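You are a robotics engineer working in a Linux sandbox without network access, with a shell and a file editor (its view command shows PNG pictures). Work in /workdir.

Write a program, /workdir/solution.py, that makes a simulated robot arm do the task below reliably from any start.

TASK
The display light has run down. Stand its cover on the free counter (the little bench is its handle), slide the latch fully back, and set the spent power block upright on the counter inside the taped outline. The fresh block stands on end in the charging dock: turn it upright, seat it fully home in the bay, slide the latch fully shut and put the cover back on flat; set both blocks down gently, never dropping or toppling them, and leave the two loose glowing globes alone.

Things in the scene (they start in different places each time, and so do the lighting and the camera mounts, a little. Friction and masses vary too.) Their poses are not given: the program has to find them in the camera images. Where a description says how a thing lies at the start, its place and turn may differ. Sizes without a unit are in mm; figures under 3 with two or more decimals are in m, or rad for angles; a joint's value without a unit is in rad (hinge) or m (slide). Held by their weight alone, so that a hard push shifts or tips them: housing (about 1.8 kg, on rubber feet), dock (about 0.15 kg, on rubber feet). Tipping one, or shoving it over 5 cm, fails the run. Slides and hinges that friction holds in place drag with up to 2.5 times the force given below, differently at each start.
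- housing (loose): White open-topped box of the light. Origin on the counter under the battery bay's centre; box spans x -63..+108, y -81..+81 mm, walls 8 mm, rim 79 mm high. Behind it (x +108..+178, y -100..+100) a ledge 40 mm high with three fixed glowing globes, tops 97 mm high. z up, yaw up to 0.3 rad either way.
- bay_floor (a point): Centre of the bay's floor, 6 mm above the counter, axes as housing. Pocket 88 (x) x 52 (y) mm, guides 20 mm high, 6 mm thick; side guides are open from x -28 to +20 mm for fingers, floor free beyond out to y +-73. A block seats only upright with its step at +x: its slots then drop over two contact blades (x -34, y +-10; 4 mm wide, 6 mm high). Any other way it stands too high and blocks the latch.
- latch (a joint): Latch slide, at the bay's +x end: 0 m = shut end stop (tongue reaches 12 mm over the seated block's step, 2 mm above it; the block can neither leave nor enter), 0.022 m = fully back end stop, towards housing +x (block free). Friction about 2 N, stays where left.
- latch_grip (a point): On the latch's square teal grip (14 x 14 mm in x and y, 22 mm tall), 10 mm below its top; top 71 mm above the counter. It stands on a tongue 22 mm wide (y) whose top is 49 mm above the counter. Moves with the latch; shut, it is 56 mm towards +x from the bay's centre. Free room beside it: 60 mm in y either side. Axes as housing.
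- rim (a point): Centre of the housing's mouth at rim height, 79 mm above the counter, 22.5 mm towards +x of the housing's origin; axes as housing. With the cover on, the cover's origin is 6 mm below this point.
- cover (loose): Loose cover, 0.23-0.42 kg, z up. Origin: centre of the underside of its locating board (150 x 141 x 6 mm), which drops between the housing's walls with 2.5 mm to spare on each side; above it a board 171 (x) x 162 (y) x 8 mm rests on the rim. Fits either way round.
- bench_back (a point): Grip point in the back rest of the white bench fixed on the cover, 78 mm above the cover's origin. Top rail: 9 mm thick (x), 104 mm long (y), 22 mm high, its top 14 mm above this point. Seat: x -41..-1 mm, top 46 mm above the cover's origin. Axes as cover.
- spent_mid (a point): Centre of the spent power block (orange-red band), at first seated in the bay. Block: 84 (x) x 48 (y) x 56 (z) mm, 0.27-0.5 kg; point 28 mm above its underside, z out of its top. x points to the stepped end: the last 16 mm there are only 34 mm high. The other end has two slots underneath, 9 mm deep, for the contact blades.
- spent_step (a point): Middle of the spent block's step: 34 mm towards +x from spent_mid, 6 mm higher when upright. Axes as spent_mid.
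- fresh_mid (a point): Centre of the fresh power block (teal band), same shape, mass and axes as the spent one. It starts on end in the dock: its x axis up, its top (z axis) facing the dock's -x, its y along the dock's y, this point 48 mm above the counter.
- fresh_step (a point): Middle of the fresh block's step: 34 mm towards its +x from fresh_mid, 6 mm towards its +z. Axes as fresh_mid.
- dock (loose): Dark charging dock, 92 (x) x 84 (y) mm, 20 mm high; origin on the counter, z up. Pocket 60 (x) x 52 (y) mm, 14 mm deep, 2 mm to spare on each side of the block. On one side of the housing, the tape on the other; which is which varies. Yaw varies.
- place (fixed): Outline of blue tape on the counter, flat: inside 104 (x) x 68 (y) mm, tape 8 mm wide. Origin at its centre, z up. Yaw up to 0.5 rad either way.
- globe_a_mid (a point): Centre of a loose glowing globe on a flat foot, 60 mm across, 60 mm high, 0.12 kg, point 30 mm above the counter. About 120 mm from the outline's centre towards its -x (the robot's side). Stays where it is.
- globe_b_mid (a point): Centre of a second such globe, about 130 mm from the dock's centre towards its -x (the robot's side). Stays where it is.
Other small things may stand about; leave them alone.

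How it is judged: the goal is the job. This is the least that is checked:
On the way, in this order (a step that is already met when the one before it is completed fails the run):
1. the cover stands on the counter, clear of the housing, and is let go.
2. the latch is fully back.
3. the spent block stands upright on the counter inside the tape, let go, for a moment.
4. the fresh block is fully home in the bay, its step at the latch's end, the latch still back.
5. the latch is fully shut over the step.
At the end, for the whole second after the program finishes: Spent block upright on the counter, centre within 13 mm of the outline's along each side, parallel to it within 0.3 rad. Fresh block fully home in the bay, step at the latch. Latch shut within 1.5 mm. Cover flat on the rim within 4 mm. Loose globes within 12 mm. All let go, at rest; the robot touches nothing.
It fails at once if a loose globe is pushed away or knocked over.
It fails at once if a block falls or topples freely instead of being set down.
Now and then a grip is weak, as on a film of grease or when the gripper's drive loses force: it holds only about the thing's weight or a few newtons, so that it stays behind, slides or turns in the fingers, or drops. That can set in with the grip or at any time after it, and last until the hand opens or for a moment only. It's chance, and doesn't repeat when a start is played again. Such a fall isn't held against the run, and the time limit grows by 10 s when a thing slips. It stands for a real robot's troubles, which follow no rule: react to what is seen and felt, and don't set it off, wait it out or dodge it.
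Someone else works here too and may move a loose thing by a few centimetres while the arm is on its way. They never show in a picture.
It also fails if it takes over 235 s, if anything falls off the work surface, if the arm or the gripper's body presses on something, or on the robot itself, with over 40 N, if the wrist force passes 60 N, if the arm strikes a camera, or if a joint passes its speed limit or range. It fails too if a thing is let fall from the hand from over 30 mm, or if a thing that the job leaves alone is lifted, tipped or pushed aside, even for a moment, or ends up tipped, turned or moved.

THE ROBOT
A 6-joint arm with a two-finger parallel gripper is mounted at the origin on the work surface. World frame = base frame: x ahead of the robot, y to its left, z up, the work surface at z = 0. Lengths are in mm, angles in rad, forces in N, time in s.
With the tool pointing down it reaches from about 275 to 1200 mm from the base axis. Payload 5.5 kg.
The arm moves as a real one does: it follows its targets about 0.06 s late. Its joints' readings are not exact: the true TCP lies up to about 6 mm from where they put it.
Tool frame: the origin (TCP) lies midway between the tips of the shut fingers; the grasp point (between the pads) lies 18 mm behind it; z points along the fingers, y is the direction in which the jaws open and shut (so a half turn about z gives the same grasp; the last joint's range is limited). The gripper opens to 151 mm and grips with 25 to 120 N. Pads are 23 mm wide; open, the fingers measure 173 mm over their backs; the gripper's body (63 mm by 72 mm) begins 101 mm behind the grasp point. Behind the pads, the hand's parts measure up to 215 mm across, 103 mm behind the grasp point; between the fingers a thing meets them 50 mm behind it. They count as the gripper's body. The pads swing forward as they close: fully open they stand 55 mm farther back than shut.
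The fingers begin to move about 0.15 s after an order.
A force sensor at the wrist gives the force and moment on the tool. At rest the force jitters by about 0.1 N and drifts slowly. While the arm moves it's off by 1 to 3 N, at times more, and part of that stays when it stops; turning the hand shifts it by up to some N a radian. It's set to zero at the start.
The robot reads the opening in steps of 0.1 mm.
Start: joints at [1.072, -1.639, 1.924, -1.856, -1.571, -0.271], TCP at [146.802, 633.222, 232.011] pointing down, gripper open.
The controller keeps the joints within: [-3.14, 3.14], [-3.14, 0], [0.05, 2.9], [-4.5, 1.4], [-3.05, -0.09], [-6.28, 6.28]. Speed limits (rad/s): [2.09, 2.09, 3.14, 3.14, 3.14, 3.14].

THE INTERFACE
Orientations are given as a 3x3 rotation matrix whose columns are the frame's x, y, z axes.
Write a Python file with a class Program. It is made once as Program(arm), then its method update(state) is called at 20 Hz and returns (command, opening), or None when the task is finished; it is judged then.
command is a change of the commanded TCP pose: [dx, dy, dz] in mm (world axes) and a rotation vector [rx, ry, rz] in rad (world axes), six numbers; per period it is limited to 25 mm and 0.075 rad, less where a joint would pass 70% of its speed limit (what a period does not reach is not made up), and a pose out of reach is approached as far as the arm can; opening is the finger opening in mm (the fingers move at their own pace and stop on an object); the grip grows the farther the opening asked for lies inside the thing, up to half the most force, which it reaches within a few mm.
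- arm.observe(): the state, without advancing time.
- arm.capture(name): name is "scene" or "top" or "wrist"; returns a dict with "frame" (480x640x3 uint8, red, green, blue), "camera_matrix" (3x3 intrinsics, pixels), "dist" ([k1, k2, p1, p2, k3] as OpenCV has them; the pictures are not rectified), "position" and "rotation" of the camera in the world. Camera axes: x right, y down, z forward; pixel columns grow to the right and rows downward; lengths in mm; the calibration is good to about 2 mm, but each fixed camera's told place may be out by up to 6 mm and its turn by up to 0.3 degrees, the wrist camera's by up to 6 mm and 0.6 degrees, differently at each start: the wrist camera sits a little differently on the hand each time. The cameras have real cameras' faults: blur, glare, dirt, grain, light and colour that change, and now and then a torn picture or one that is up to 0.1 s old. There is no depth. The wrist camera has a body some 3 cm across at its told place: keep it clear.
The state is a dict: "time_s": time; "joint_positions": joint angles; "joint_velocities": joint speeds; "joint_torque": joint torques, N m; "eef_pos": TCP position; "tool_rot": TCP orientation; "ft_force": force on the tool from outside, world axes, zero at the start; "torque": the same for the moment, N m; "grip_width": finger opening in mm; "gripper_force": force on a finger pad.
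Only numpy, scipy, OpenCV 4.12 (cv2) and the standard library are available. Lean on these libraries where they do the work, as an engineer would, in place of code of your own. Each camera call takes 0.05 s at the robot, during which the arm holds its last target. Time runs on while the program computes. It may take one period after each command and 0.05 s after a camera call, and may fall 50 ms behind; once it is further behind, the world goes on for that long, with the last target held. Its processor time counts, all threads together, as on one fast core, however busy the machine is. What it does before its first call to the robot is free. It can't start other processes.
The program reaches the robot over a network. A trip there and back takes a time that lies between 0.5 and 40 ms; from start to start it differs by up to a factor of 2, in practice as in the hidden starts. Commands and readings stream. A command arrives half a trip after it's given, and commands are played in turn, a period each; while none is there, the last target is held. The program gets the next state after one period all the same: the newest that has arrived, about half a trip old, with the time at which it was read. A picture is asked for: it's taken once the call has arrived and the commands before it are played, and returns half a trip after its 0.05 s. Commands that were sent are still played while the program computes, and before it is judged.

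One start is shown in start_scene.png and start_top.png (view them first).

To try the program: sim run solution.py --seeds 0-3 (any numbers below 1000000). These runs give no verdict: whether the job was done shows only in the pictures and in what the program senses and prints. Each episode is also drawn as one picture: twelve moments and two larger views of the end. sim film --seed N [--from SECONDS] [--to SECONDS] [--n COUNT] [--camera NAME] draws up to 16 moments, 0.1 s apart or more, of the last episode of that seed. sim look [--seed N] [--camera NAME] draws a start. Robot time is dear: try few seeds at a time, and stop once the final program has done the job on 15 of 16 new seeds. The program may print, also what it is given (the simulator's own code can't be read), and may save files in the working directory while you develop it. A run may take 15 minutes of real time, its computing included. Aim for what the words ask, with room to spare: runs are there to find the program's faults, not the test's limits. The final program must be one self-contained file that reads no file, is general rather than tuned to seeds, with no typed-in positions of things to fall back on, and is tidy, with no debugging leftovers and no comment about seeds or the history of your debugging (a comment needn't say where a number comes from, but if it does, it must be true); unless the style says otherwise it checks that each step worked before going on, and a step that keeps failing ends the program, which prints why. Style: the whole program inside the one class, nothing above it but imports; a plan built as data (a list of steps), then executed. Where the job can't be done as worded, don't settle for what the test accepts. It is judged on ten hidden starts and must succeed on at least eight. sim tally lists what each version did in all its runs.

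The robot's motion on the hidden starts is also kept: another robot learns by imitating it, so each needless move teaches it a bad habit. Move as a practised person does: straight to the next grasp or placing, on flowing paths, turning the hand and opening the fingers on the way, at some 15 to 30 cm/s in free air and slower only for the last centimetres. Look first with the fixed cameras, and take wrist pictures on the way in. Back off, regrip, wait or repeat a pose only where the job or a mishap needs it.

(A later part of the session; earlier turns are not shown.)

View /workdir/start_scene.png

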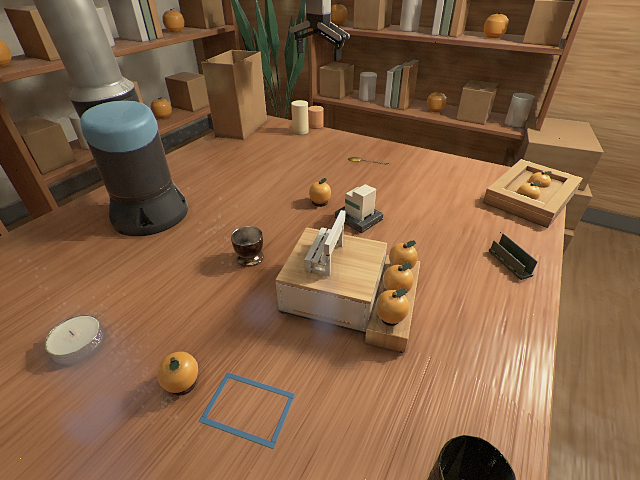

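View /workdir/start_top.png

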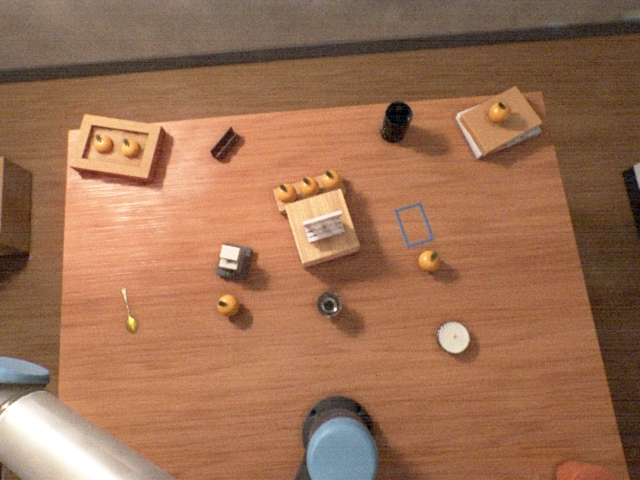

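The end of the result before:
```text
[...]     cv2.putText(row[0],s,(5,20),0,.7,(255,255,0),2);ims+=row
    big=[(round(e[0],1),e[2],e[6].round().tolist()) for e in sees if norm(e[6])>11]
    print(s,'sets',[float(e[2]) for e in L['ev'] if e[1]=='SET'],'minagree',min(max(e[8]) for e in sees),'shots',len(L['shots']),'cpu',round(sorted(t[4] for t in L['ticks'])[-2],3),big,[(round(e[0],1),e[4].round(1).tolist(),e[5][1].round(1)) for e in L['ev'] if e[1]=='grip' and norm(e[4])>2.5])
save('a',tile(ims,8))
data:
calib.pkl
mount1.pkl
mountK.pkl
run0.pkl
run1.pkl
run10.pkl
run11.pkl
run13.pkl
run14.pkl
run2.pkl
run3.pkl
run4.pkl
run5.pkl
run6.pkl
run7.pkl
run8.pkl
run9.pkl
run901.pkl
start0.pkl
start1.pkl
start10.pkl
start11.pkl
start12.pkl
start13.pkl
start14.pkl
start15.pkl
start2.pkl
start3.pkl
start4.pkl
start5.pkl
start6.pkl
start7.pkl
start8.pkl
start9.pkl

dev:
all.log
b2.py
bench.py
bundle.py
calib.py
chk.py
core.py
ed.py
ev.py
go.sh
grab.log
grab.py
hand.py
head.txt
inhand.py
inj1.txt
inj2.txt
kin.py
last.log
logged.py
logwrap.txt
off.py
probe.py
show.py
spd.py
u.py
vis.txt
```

```bash
cd /workdir && sed -n 308,560p solution.py
```

```bash
cd /workdir && sed -n 560,795p solution.py; cat dev/inj1.txt dev/inj2.txt dev/logwrap.txt
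```

```text

    def close_on(self, width):
        self.opening = max(width - 14, 0)
        widths = []
        while len(widths) < 7 or (np.ptp(widths[-3:]) > 0.3 and len(widths) < 40):
            yield from self.wait(self.PERIOD)
            widths.append(self.state["grip_width"])
        if not -7 < widths[-1] - width < 3:
            raise self.Mishap(f"the fingers closed to {widths[-1]:.1f} mm, not {width} mm")

    def release(self, opening, free):
        self.opening = opening
        for _ in range(30):
            if self.state["grip_width"] >= free:
                return
            yield from self.wait(self.PERIOD)
        raise self.Mishap("the fingers do not open")

    def let_go(self):
        name, self.held = self.held, None
        self.at[name] = self.tool() @ self.grip
        yield from self.release(self.grip_width + 22, self.grip_width + 7)
        top = self.corners(name, self.at[name])[:, 2].max()
        yield from self.move(self.raised(self.target, top + 20 - self.target[2, 3]), self.NEAR, blend=16)

    # ------------------------------------------------------------------ planning

    def choose_grasp(self, name, site):
        """The tool's pose in the thing's frame, and the width between the fingers."""
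        def grasp(point, yaw, lean, width, out=0):
            reach = self.pose((0, 0, 18 + self.pad_setback(width) - out))
            return self.pose(point, yaw, lean) @ self.DOWN @ reach, width

        T = self.at[name]
        if name == "cover":
            options = [grasp((0, 0, 80), yaw, lean, 9) for yaw in (-np.pi / 2, np.pi / 2) for lean in (0, -0.3, 0.3)]
        else:
            leans = [quarter * np.pi / 2 + lean for quarter in range(4) for lean in (0, 0.7, np.pi / 4, 0.87)]
            options = [grasp((1, 0, 11), yaw, lean, 48) for yaw in (0, np.pi) for lean in leans]
            options += [grasp((0, 0, -6), yaw, lean, 84, 10) for yaw in (-np.pi / 2, np.pi / 2) for lean in leans]

        def effort(option):
            tool = T @ option[0]
            return abs(self.gap(self.target, tool)[1][2]) / 2 + 3 * tool[2, 2] + option[1] / 10

        best, best_rank = None, len(self.RESTS)
        for G, width in sorted(options, key=effort):
            if not self.usable(T @ G, name, width):
                continue
            if name == "cover" or self.usable(self.site(site) @ G, name, width, via=T @ G):
                return G, width
            rank = next(i for i, rest in enumerate(self.RESTS + (None,))
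                        if rest is None or self.hand_can_lean(self.pose((0, 0, 0), 0, *rest[1:]) @ G))
            if rank < best_rank:
                best, best_rank = (G, width), rank
        if best is None:
            raise self.Mishap("the hand cannot get at it")
        return best

    def hand_can_lean(self, tool, slack=0.0):
        return -tool[2, 2] > np.cos(self.MAX_LEAN + slack) and abs(tool[2, 1]) < 0.7

    def usable(self, tool, name, width, via=None, slack=0.0):
        """Whether the arm gets to a tool pose and the hand can open there, touching only the named thing."""
        if not self.hand_can_lean(tool, slack):
            return False
        parts = self.hand_parts(width + 16)
        hand = self.apply(tool, np.vstack([(p[:, None] + p).reshape(-1, 3) / 2 for p in parts]))
        if hand[:, 2].min() < self.at["housing"][2, 3]:
            return False
        for shape, T in self.others(name):
            local = self.apply(inv(T), hand)
            inside = (local[:, None] > shape.solids[..., 0]) & (local[:, None] < shape.solids[..., 1])
            if inside.all(2).any() or any((norm(local - c, axis=1) < r + 5).any() for c, r in shape.balls):
                return False
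        if tool[2, 2] > -0.95:      # a leaning hand reaches out over whatever else stands about
            beneath = self.sample(self.clutter.unknown, self.project(self.clutter.top, hand)[None])[0]
            wrist = self.apply(tool, (0, 0, -self.DH[-1][0]))
            if beneath[hand[:, 2] < 135].any() or norm(wrist + (0, 0, 80) - self.clutter.camera) < 220:
                return False
        joints, start = self.joints, self.target
        for end in [tool] if via is None else [via, tool]:
            shift, turn = self.gap(start, end)
            for part in (0.25, 0.5, 0.75, 1):
                joints = self.solve_joints(self.moved(start, part * shift, part * turn), joints)
                if not self.in_range(joints, slack / 3):
                    return False
            start = end
        return True

    def map_clutter(self, top, scene):
        """How unlike bare wood each cell of the counter looks (0 to 1), and a mask of unknown things."""
        image = cv2.GaussianBlur(top.image, (0, 0), 1)
        detail = np.sqrt(sum(cv2.cornerMinEigenVal(channel, 9) for channel in cv2.split(image)).clip(0))
        elsewhere = np.ones(detail.shape, np.uint8)
        for name, T in self.at.items():
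            self.blank(top, elsewhere, self.corners(name, T))
        unknown = (detail > 2 * np.median(detail) + 2.5) * cv2.erode(elsewhere, None, iterations=12)
        unknown = cv2.morphologyEx(unknown, cv2.MORPH_CLOSE, None, iterations=6)
        unknown = cv2.morphologyEx(unknown, cv2.MORPH_OPEN, None, iterations=4)
        cells = self.grid(np.arange(0, 1000, 5), np.arange(-700, 700, 5)).reshape(200, 280, 3)
        odd = []
        for view in (top, scene):
            flat = self.sample(view.image, self.project(view, cells)) + (0, 100, 100)
            flat = cv2.GaussianBlur(flat, (0, 0), 1).clip(0, 255).astype(np.uint8)
            unlike = norm((flat.astype(float) - cv2.medianBlur(flat, 41)) * (0.7, 1, 1), axis=2)
            odd.append(np.clip((unlike - 12) / 25, 0, 1))
        odd = np.maximum(0.7 * odd[0] * odd[1] + 0.27 * odd[0] + 0.03 * odd[1],
                         self.sample(unknown, self.project(top, cells)))
        return SimpleNamespace(cells=cells, odd=odd, unknown=unknown, top=top, camera=scene.pose[:3, 3])

    def free_spot(self, name, near):
        """Centre of a bare patch of counter, big enough for the thing and out of the job's way."""
        cells, clutter, camera = self.clutter.cells, self.clutter.odd, self.clutter.camera
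        taken = np.zeros(clutter.shape, np.uint8)
        areas = [self.corners(other, T) for other, T in self.at.items() if other != name]
        areas.append(self.apply(self.at["dock"], self.grid((-300, 0), (-50, 50))))      # the leaning hand
        for area in areas:
            cv2.fillConvexPoly(taken, cv2.convexHull(np.int32((area - cells[0, 0])[:, 1::-1] / 5)), 1)
        room = 5 * ndimage.distance_transform_cdt(1 - taken)
        half = 95 if name == "cover" else 55
        cost = norm(cells[..., :2] - near[:2], axis=2) + 5 * np.maximum(half + 45 - room, 0)
        for side, weight in ((2 * half + 5, 6), (2 * half + 55, 2)):
            cost += weight * cv2.boxFilter(clutter * (room > 20), -1, (side // 5, side // 5), normalize=False)
        behind = self.corners("housing", self.at["housing"])[:, 0].max()
        by_camera = cells[..., 1] * np.sign(camera[1]) > abs(camera[1]) - 160
        cost[(room < half + 12) | (cells[..., 0] > behind) | (norm(cells, axis=2) < 420) | by_camera] = np.inf
        if np.isinf(cost.min()):
            raise self.Mishap("there is no room on the counter")
        return cells[np.unravel_index(cost.argmin(), cost.shape)] + (0, 0, self.at["housing"][2, 3])

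    def resting_place(self, name):
        """A function giving the held thing's pose on the free counter, as upright as the grip allows."""
        tool = self.target
        spot = self.free_spot(name, tool[:3, 3] + (100, 0, 0))

        def as_it_hangs():
            T = tool @ self.grip
            return self.moved(T, spot - (*T[:2, 3], self.corners(name, T)[:, 2].min()))

        if name == "cover":
            poses = [self.pose(spot, self.yaw_of(self.at["cover"]) / 2)]
        else:
            poses = (self.pose(spot + (0, 0, height), yaw, pitch, roll)
                     for (height, pitch, roll), yaw in product(self.RESTS, (0, 0.8, -0.8, 1.6, -1.6, np.pi)))
        firm = self.state["gripper_force"] > self.FIRM      # a weak grip cannot turn a block
        for T in poses:
            if name == "cover" or (firm and self.usable(T @ inv(self.grip), name, self.grip_width)):
                return lambda: T
        return as_it_hangs

    # -------------------------------------------------------------------- motion

    def tool(self):
        T = np.eye(4)
        T[:3, :3], T[:3, 3] = self.state["tool_rot"], self.state["eef_pos"]
        return T

    def solve_joints(self, goal, joints):
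        """Inverse kinematics by Newton steps from nearby joint angles."""
        for _ in range(3):
            frames = [np.diag([-1.0, -1.0, 1.0, 1.0])]
            for angle, (d, a, alpha) in zip(joints - (0, 0, 0, 0, 0, np.pi / 2), self.DH):
                c, s, ca, sa = np.cos(angle), np.sin(angle), np.cos(alpha), np.sin(alpha)
                frames.append(frames[-1] @ [(c, -s * ca, s * sa, a * c), (s, c * ca, -c * sa, a * s),
                                            (0, sa, ca, d), (0, 0, 0, 1)])
            tip, frames = frames[-1], np.array(frames[:-1])
            J = np.c_[np.cross(frames[:, :3, 2], tip[:3, 3] - frames[:, :3, 3]), frames[:, :3, 2]].T
            joints = joints + np.linalg.lstsq(J, np.concatenate(self.gap(tip, goal)))[0].clip(-0.6, 0.6)
        return joints

    def in_range(self, joints, slack=0.0):
        return bool(np.all((joints > self.JOINT_RANGE[:, 0] - slack) & (joints < self.JOINT_RANGE[:, 1] + slack)))

    def advance(self, wanted):
        """One period towards a wanted velocity, within the limits on acceleration and joint speed."""
        most = self.ACCELERATION * self.PERIOD
        changes = np.split(wanted - self.velocity, (2, 3))      # sideways, up, turning
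        self.velocity = self.velocity + np.concatenate([c * most / max(most, norm(c)) for c in changes])
        step = self.velocity * self.PERIOD / np.repeat((1, self.MM_PER_RAD), 3)
        swing = self.solve_joints(self.moved(self.target, step[:3], step[3:]), self.joints) - self.joints
        share = 1 / max(1, np.max(np.abs(swing) / (self.JOINT_SPEED * self.PERIOD)))
        if not self.in_range(self.joints + share * swing, 0.05):
            self.velocity = np.zeros(6)
            raise self.Mishap("the way leads out of the arm's range")
        self.velocity, step, self.joints = share * self.velocity, share * step, self.joints + share * swing
        self.target = self.moved(self.target, step[:3], step[3:])
        yield step, self.opening
        if self.held:
            self.at[self.held] = self.tool() @ self.grip
            self.faded |= self.state["gripper_force"] < self.FIRM
            if self.state["grip_width"] < max(self.grip_width - 8, 2):
                self.lost, self.held = self.held, None
                raise self.Mishap("it slipped out of the fingers")

    def wait(self, seconds):
        for _ in range(round(seconds / self.PERIOD)):
            yield from self.advance(np.zeros(6))

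    def relax(self):
        """Takes the target back to where a contact has stopped the hand."""
        back = self.state["eef_pos"] - self.target[:3, 3]
        self.target, self.velocity = self.moved(self.target, back), np.zeros(6)
        yield np.r_[back, 0, 0, 0], self.opening

    def move(self, goal, speed=FAST, end_speed=0.0, blend=0.0, until=None, guarded=True):
        """Heads for a pose, handing over to the next move within blend of it. True if until() stopped it."""
        while True:
            if until and until():
                return True
            if guarded and norm(self.state["ft_force"]) > self.BUMP:
                yield from self.relax()
                raise self.Mishap("the hand ran into something")
            shift, turn = self.gap(self.target, goal)
            left = max(norm(shift), norm(turn) * self.MM_PER_RAD)
            if left <= max(blend, end_speed * self.PERIOD, 0.1):
                return False
            lag = self.BRAKING * self.PERIOD / 2
            pace = min(speed, np.sqrt((end_speed + lag) ** 2 + 2 * self.BRAKING * left) - lag, left / self.PERIOD)
            yield from self.advance(np.r_[shift, turn * self.MM_PER_RAD] * pace / left)

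    def cruise(self):
        """Height of the lowest moving point between places; the cover overhangs the ledge's globes."""
        return self.at["housing"][2, 3] + (120 if self.held == "cover" else 106)

    def travel(self, goal, opening, dip=0.0):
        """Rises clear of things and sweeps to a pose. A hop within the housing may end dip lower."""
        ends = self.apply(inv(self.at["housing"]), [self.target[:3, 3], goal[:3, 3]])
        if not self.held and np.all(np.abs(ends[:, :2] - (22.5, 0)) < (65, 25)):
            goal, height = self.raised(goal, -dip), 85
        else:
            height = self.cruise()
        lowest = self.target[2, 3]
        if self.held:
            lowest = self.corners(self.held, self.target @ self.grip)[:, 2].min()
        if lowest < height - 10:
            yield from self.move(self.raised(self.target, height + 10 - lowest), blend=28)
        self.opening = opening
        yield from self.move(goal, blend=18)

    def home_in(self, goal, look, height):
        """Comes down to a height above goal(), looking on the way until two looks agree; returns the last."""
        low = False
        for _ in range(8):
            before = goal()
            view = look()
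            shift, turn = self.gap(before, goal())
            if low and norm(shift[:2]) < 2.5 and abs(shift[2]) < 5 and norm(turn) < 0.04:
                return view
            above = self.over(goal(), max(self.target[2, 3] - goal()[2, 3], height))
            if norm(shift) > 15 or norm(turn) > 0.12:       # it has moved: look again before going down
                yield from self.move(above, blend=6)
            else:
```

```text
            else:
                yield from self.move(above, blend=8 if self.held else 20)
                yield from self.move(self.over(goal(), height), blend=4)
                low = True
        raise self.Mishap("the pictures do not agree on where to go")

    # -------------------------------------------------------------------- seeing

    def calibrate_wrist(self):
        """Finds how the wrist camera really sits from where it sees the open hand."""
        self.mount, hand, fits = None, self.shapes["hand"], []
        for _ in range(2):          # one picture may be torn
            view = self.picture("wrist")
            view.pose = self.told_mount = inv(self.tool()) @ view.pose
            _, T = self.search([view], hand, [np.eye(4)], [self.span(8, 1)] * 3)[0]
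            fits.append(self.fit(view, hand, T, np.repeat((4, 0.008), 3), pivot=view.pose[:3, 3]))
        fit = max(fits, key=lambda f: f.agree)
        if fit.agree < self.SURE:
            raise self.Mishap("the wrist camera does not show the hand")
        self.mount = inv(fit.pose) @ self.told_mount

    def better(self, expected, rival):
        """The fit from the expected pose, unless its rival is clearly better."""
        return rival if rival.agree > self.SEEN and rival.support > expected.support + 0.5 else expected

    def others(self, *names):
        return [(self.shapes[name], T) for name, T in self.at.items() if name not in names]

    def riders(self, name):
        """The things that lie in or on the named one, and so move with it."""
        centre, reach = {"housing": ((22.5, 0), (80, 75)), "dock": ((0, 0), (6, 6))}.get(name, (0, 0))
        return [n for n in ("cover", "spent", "fresh") if n != self.held
                and np.all(np.abs((inv(self.at[name]) @ self.at[n])[:2, 3] - centre) < reach)]

    def locate(self, name, view, spread=LEVEL, shape=None, yaw_range=0.25):
        """Fits a thing where it is believed to be, or nearby in case someone has moved it."""
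        old, bare = self.at[name], self.without_hand(view)
        model = self.shapes[shape or name]

        def others(T):
            if name != "housing":
                return [(self.shapes["housing"], self.at["housing"])]
            return [(self.shapes[n], T @ inv(old) @ self.at[n]) for n in self.riders(name) if not shape]

        fit = self.fit(bare, model, old, spread, others(old))
        whole = SimpleNamespace(**{**vars(bare), "clear": np.full_like(bare.clear, 255)})
        area = self.area(15 if name == "tape" else 57, 3)
        poses = [self.moved(old, turn=(0, 0, yaw)) for yaw in self.span(0.1 if fit.agree > 0.55 else yaw_range, 0.05)]
        found = self.search([whole], model, poses, area, others(old))[:1 if fit.agree > 0.55 else 8]
        rival = max((self.fit(bare, model, T, spread, others(T)) for _, T in found), key=lambda f: f.support)
        return self.better(fit, self.fit(bare, model, rival.pose, spread, others(rival.pose)))

    def note(self, name, T):
        """Records a thing's pose and moves what it carries along with it."""
        change = T @ inv(self.at[name])
        for n in {name, *self.riders(name)}:
            self.at[n] = change @ self.at[n]
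        if name == "housing":       # the best measure of the counter's height
            for n in ("dock", "tape"):
                self.note(n, self.raised(self.at[n], T[2, 3] - self.at[n][2, 3]))

    def see(self, name, view=None, spread=LEVEL, shape=None):
        """Updates a thing's pose from a wrist picture, which it returns."""
        for yaw_range, enough in ((0.25, self.SURE), (0.35, 0.4), (0.35, 0.35), (0.6, self.SEEN)):
            view = view or self.picture("wrist")
            fit = self.locate(name, view, spread, shape, yaw_range)
            if name == "housing" and (fit.agree < self.SURE or norm(self.gap(self.at[name], fit.pose)[0]) > 5):
                if self.watch_housing():
                    fit = self.locate(name, view, spread, shape, yaw_range)
            if fit.agree > enough:
                self.note(name, fit.pose)
                return view
            view = None
        raise self.Mishap(f"the wrist camera does not find the {name}")

    def align_scene_camera(self, view):
        """Makes the scene camera agree with the wrist camera on where the housing stands."""
        fit = self.locate("housing", view)
        if fit.agree > self.SURE and norm(self.gap(fit.pose, self.at["housing"])[0]) < 20:
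            self.scene_pose = self.at["housing"] @ inv(fit.pose) @ view.pose

    def watch_housing(self):
        """Follows the housing with the scene camera, which sees under the hand; True if it has moved."""
        def same(A, B):
            shift, turn = self.gap(A, B)
            return norm(shift) < 2 and norm(turn) < 0.02

        seen = self.at["housing"]
        for _ in range(0 if self.scene_pose is None else 3):
            fit = self.locate("housing", self.picture("scene"), self.PLANAR)
            if fit.agree > self.SURE and same(fit.pose, self.at["housing"]):
                break
            if fit.agree > self.SURE and same(fit.pose, seen):       # a move counts once two pictures show it
                self.note("housing", fit.pose)
                return True
            seen = fit.pose
        return False

    def see_loose(self, name):
        """Looks at a thing about to be picked, and first at what it lies in or on."""
        view = None
        if name in self.riders("housing"):
            view = self.see("housing", shape="covered" if self.cover_height is None else None)
        elif name in self.riders("dock") and self.at[name][2, 0] > 0.95:
            view = self.see("dock", shape="docked", spread=self.LEVEL * (1, 1, 0.3, 1, 1, 1))
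        self.see(name, view, self.LEVEL if name == "cover" else self.PLANAR)

    def see_latch(self, view):
        """Reads the latch's position from where the teal of its grip's top ends."""
        xs = np.arange(52, 96, 0.5)
        strip = self.apply(self.at["housing"], self.grid(xs, self.span(4, 1), [71]))
        red, green, _ = self.sample(view.light, self.project(view, strip).reshape(len(xs), -1, 2)).mean(1).T
        fading = -ndimage.gaussian_filter1d((green - red) / (green + red + 1e-4), 3, order=1)
        if fading.max() > 0.01:
            seen = xs[fading.argmax()] - 62
            self.latch = next((end for end in (self.LATCH_SHUT, self.LATCH_BACK) if abs(seen - end) < 2.2),
                              np.clip(seen, self.LATCH_SHUT, self.LATCH_BACK))

    def see_grip(self, view=None, depth=0.0):
        """Updates where the held thing lies in the hand, and returns whether it has slipped."""
        view = view or self.picture("wrist")
        view, shape = self.relative(view, view.tool), self.shapes[self.held]
        pads = np.array([0, 0, -20])
        fit = self.fit(view, shape, self.grip, np.array([1.5, 0.3, depth, 0, 0, 0.002]), pivot=pads)
        turns = self.span(0.3 if fit.agree > 0.6 else 1.5, 0.1)
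        poses = [self.moved(self.grip, turn=(0, a, 0), pivot=pads) for a in turns]
        found = self.search([view], shape, poses, (self.span(24, 1.5), [0], self.span(18, 3) + 9))
        rivals = [self.fit(view, shape, T, np.array([3, 0.3, 3, 0, 0.08, 0.002]), pivot=pads)
                  for _, T in [*found[:3], (None, fit.pose)]]
        best = self.better(fit, max(rivals, key=lambda f: f.support))
        shift, turn = self.gap(self.grip, best.pose)
        slip = max(norm(shift), 50 * norm(turn))
        # The picture alone is good to a few mm, so a small slip counts only if the grip was felt to fade.
        slipped = slip > 3 if self.faded else slip > 8 and best.support > fit.support + 1.2
        self.grip = best.pose if slipped else fit.pose
        return slipped

    def find_again(self, name):
        """Finds a thing that has slipped: where it was last, or else from above, however it lies."""
        last = self.at[name]
        fit = self.fit(self.picture("wrist"), self.shapes[name], last, self.ASKEW, self.others(name))
        if fit.agree < 0.7 or fit.support < 5.5:
            above = self.pose((*last[:2, 3], 210 if name == "cover" else 140), self.yaw_of(self.target))
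            yield from self.travel(above @ self.DOWN, 120)
            yield from self.wait(0.5)
            fit = self.find_fallen(name, [self.picture("wrist"), self.picture("scene")])
            if fit.agree < self.SURE:
                raise self.Mishap("it is nowhere to be seen")
        T = self.levelled(fit.pose)
        self.at[name] = T
        if name != "cover":         # one picture tells a block's distance only roughly
            base = self.at["housing"][2, 3] + (6 if name in self.riders("housing") + self.riders("dock") else 0)
            hover = self.corners(name, T)[:, 2].min() - base
            self.at[name] = self.raised(T, -hover if abs(hover) < 7 else 0)

    def find_fallen(self, name, views):
        """The best fit near the thing's last place: lying flat or, failing that, propped on something."""
        shape, last, others = self.shapes[name], self.at[name], self.others(name)
        for view in views:          # edges that belong to other things are no evidence
            field = self.edge_field(view)
            for other, T in others:
                for pixel in self.project(view, self.outline(view, other, T, others)[0]) * view.scale:
                    cv2.circle(field, np.int32(pixel.round()).tolist(), 2, (0, 0), -1)
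        if name == "cover":
            rests, yaws, lifts = [(0, 0, 0)], self.yaw_of(last) + self.span(0.9, 0.1), np.arange(0, 100, 12)
        else:
            rests, yaws, lifts = self.RESTS, np.arange(32) * np.pi / 16, np.arange(2, 30, 12)

        def best(centre, tilts, axes):
            poses = [self.pose((*centre, self.at["housing"][2, 3] + height), yaw, *tilt) @ self.pose(pitch=p, roll=r)
                     for (height, p, r), yaw, tilt in product(rests, yaws, tilts)]
            found = self.search(views, shape, poses, axes)
            fits = [self.fit(views[0], shape, T, 2 * self.ASKEW, others) for _, T in found[:40]]
            return max((self.fit(views[0], shape, f.pose, self.ASKEW, others) for f in fits), key=lambda f: f.support)

        flat = best(last[:2, 3], [(0, 0)], self.area(120, 5, lifts))
        if flat.agree > 0.7 and flat.support > 5.5:
            return flat
        tilts = [tilt for tilt in product(self.span(0.66, 0.22), repeat=2) if name == "cover" or 0 in tilt]
        return self.better(flat, best(flat.pose[:2, 3], tilts, self.area(45 if name == "cover" else 25, 5, lifts)))

    # ------------------------------------------------------------------ geometry

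    @staticmethod
    def pose(xyz=(0, 0, 0), yaw=0.0, pitch=0.0, roll=0.0):
        T = np.eye(4)
        T[:3, :3] = Rotation.from_euler("ZYX", [yaw, pitch, roll]).as_matrix()
        T[:3, 3] = xyz
        return T

    @staticmethod
    def moved(T, shift=(0, 0, 0), turn=(0, 0, 0), pivot=None):
        """T turned about a pivot (its own origin by default), then shifted; world axes."""
        pivot = T[:3, 3] if pivot is None else pivot
        R = cv2.Rodrigues(np.array(turn, float))[0]
        out = np.eye(4)
        out[:3, :3] = R @ T[:3, :3]
        out[:3, 3] = pivot + R @ (T[:3, 3] - pivot) + shift
        return out

    @classmethod
    def raised(cls, T, height):
        return cls.moved(T, (0, 0, height))

    @classmethod
    def over(cls, tool, height):
        """A tool pose raised within the plane of its pads, so that they pass by what is between them."""
        way = (0, 0, 1) - tool[:3, 1] * tool[2, 1]
        return cls.moved(tool, way * height / way[2])

    @classmethod
    def levelled(cls, T):
        """T with its steepest axis set plumb, unless it clearly leans."""
        axis = T[:3, np.abs(T[2, :3]).argmax()]
        turn = np.cross(axis * np.sign(axis[2]), (0, 0, 1))
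        return cls.moved(T, turn=turn) if norm(turn) < 0.1 else T

    @staticmethod
    def apply(T, points):
        return np.asarray(points, float) @ T[:3, :3].T + T[:3, 3]

    @staticmethod
    def gap(A, B):
        """Shift and rotation vector that take pose A to pose B."""
        return B[:3, 3] - A[:3, 3], Rotation.from_matrix(B[:3, :3] @ A[:3, :3].T).as_rotvec()

    @staticmethod
    def yaw_of(T):
        return np.arctan2(-T[0, 1], T[1, 1])

    @staticmethod
    def span(reach, step):
        n = int(round(reach / step))
        return np.arange(-n, n + 1) * step

    @classmethod
Base2=Program
class Program(Base2):
    rng=np.random.default_rng()
    done=set()
    def shove(s,n):
        n=next((b for b in ('housing','dock') if n in s.riders(b)),n)
        a=s.rng.uniform(0,6.28);d=(38*np.cos(a),38*np.sin(a),0);t=(0,0,s.rng.uniform(-.2,.2));p=s.at[n][:3,3].copy();s.ev('SHOVE',n,np.array(d),round(t[2],2))
        for m in {n,*s.riders(n)}: s.at[m]=s.moved(s.at[m],d,t,p)
    def choose_grasp(s,name,site):
        r=super().choose_grasp(name,site)
        if name!='spent': s.shove(name)
        return r
    def place(s,name,site,rest):
        if site in('bay','rim') and site not in s.done: s.done.add(site);s.shove('housing')
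        yield from super().place(name,site,rest)
        if site=='counter' and name=='cover': s.shove('housing')
Base2=Program
class Program(Base2):
    done=set();odd=None
    def site(s,n): return s.odd if n=='odd' else super().site(n)
    def dump(s,name,T):
        g=T@inv(s.grip)
        yield from s.travel(s.raised(g,s.cruise()-s.corners(name,T)[:,2].min()),s.opening)
        yield from s.move(s.raised(g,s.target[2,3]-g[2,3]))
        yield from s.set_down(g,6);yield from s.let_go();yield from s.move(s.raised(s.target,40))
        s.ev('TRUE',T[:3,3],T[2,:3],T[0,:3])
        s.at[name]=s.pose(T[:3,3]+(20,-40,80));s.lost=name;raise s.Mishap('staged drop')
    def carry(s,name,site):
        if name not in s.done:
            s.done.add(name)
            if name=='cover':
                yield from s.pick(name,site);yield from s.dump(name,s.site('rim')@s.pose((-25,45,6),.2))
            if name=='spent':
                yield from super().carry(name,site)
                s.odd=s.at['tape']@s.pose((30,0,24),.5,0,np.pi/2*np.sign(s.at['tape'][1,3]))
                yield from s.pick(name,'odd');yield from s.dump(name,s.odd)
            yield from s.pick(name,site);yield from s.dump(name,s.site('bay')@s.pose((-4,8,20),.25))
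        yield from super().carry(name,site)
    def find_fallen(s,*a):
        f=super().find_fallen(*a);s.ev('FOUND','#%d'%(len(s.L['shots'])-1),f.pose[:3,3],f.pose[2,:3],f.pose[0,:3],f.agree,f.support);return f

import pickle as _pk, time as _t
Base=Program
class Program(Base):
    def __init__(s,arm):
        np.set_printoptions(precision=1,suppress=True,linewidth=200)
        s.L=dict(ticks=[],shots=[],fits=[],ev=[]);s.id=None
        def cap(n):
            c=arm.capture(n)
            if n=='scene' and s.id is None: s.id='%08.3f'%c['position'][0];print('KEY',s.id)
            s.L['shots'].append((n,c,s.state,dict(s.at),s.held,s.grip));return c
        super().__init__(SimpleNamespace(capture=cap,observe=arm.observe))
    def ev(s,*a): s.L['ev'].append((s.state['time_s'],)+a)
    def update(s,st):
        t=_t.process_time()
        try: r=super().update(st)
        except Exception:
            import traceback;print(traceback.format_exc());r=None
        s.L['ticks'].append((st,s.target,s.opening,s.held,_t.process_time()-t))
        if st['time_s']>150: r=None
        if r is None or (norm(st['ft_force'])>40):
            s.L['mount']=(s.mount,s.told_mount)
            if r is None: s.L['end']=[s.arm.capture(n) for n in ('scene','top','wrist')]
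            _pk.dump(s.L,open('/workdir/data/r_%s.pkl'%s.id,'wb'))
        return r
    def fit(s,view,shape,T,*a,**k):
        r=super().fit(view,shape,T,*a,**k)
        s.L['fits'].append((len(s.L['shots'])-1,[n for n,v in s.shapes.items() if v is shape][0],view.pose,T,r));return r
    def see(s,name,*a,**k):
        o=s.at[name];n=len(s.L['fits']);r=super().see(name,*a,**k);sh,tu=s.gap(o,s.at[name])
        s.ev('see',name,'#%d'%(len(s.L['shots'])-1),s.at[name][:3,3],'d',sh,tu*100,[round(float(f[4].agree),2) for f in s.L['fits'][n:]],'v',round(norm(s.velocity)));return r
    def see_grip(s,*a,**k):
        o=s.grip;n=len(s.L['fits']);r=super().see_grip(*a,**k);sh,tu=s.gap(o,s.grip)
        s.ev('grip',s.held,'#%d'%(len(s.L['shots'])-1),sh,tu*100,[round(float(f[4].agree),2) for f in s.L['fits'][n:]]);return r
    def see_latch(s,*a):
        r=super().see_latch(*a);s.ev('latch',round(s.latch,1));return r
    def set_down(s,*a):
        r=yield from super().set_down(*a);s.ev('SET',round(r,1),s.state['ft_force']);return r
    def close_on(s,*a):
        yield from super().close_on(*a);s.ev('CLOSED',s.state['grip_width'],round(s.state['gripper_force']),s.state['ft_force'])
    def relax(s,*a):
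        s.ev('relax',s.state['eef_pos'],s.state['ft_force']);yield from super().relax(*a)
    def locate(s,name,view,*a,**k):
        f=super().locate(name,view,*a,**k)
        if view.name=='scene': sh,tu=s.gap(s.at[name],f.pose);s.ev('scene','#%d'%(len(s.L['shots'])-1),sh,tu*100,round(f.agree,2))
        return f
```

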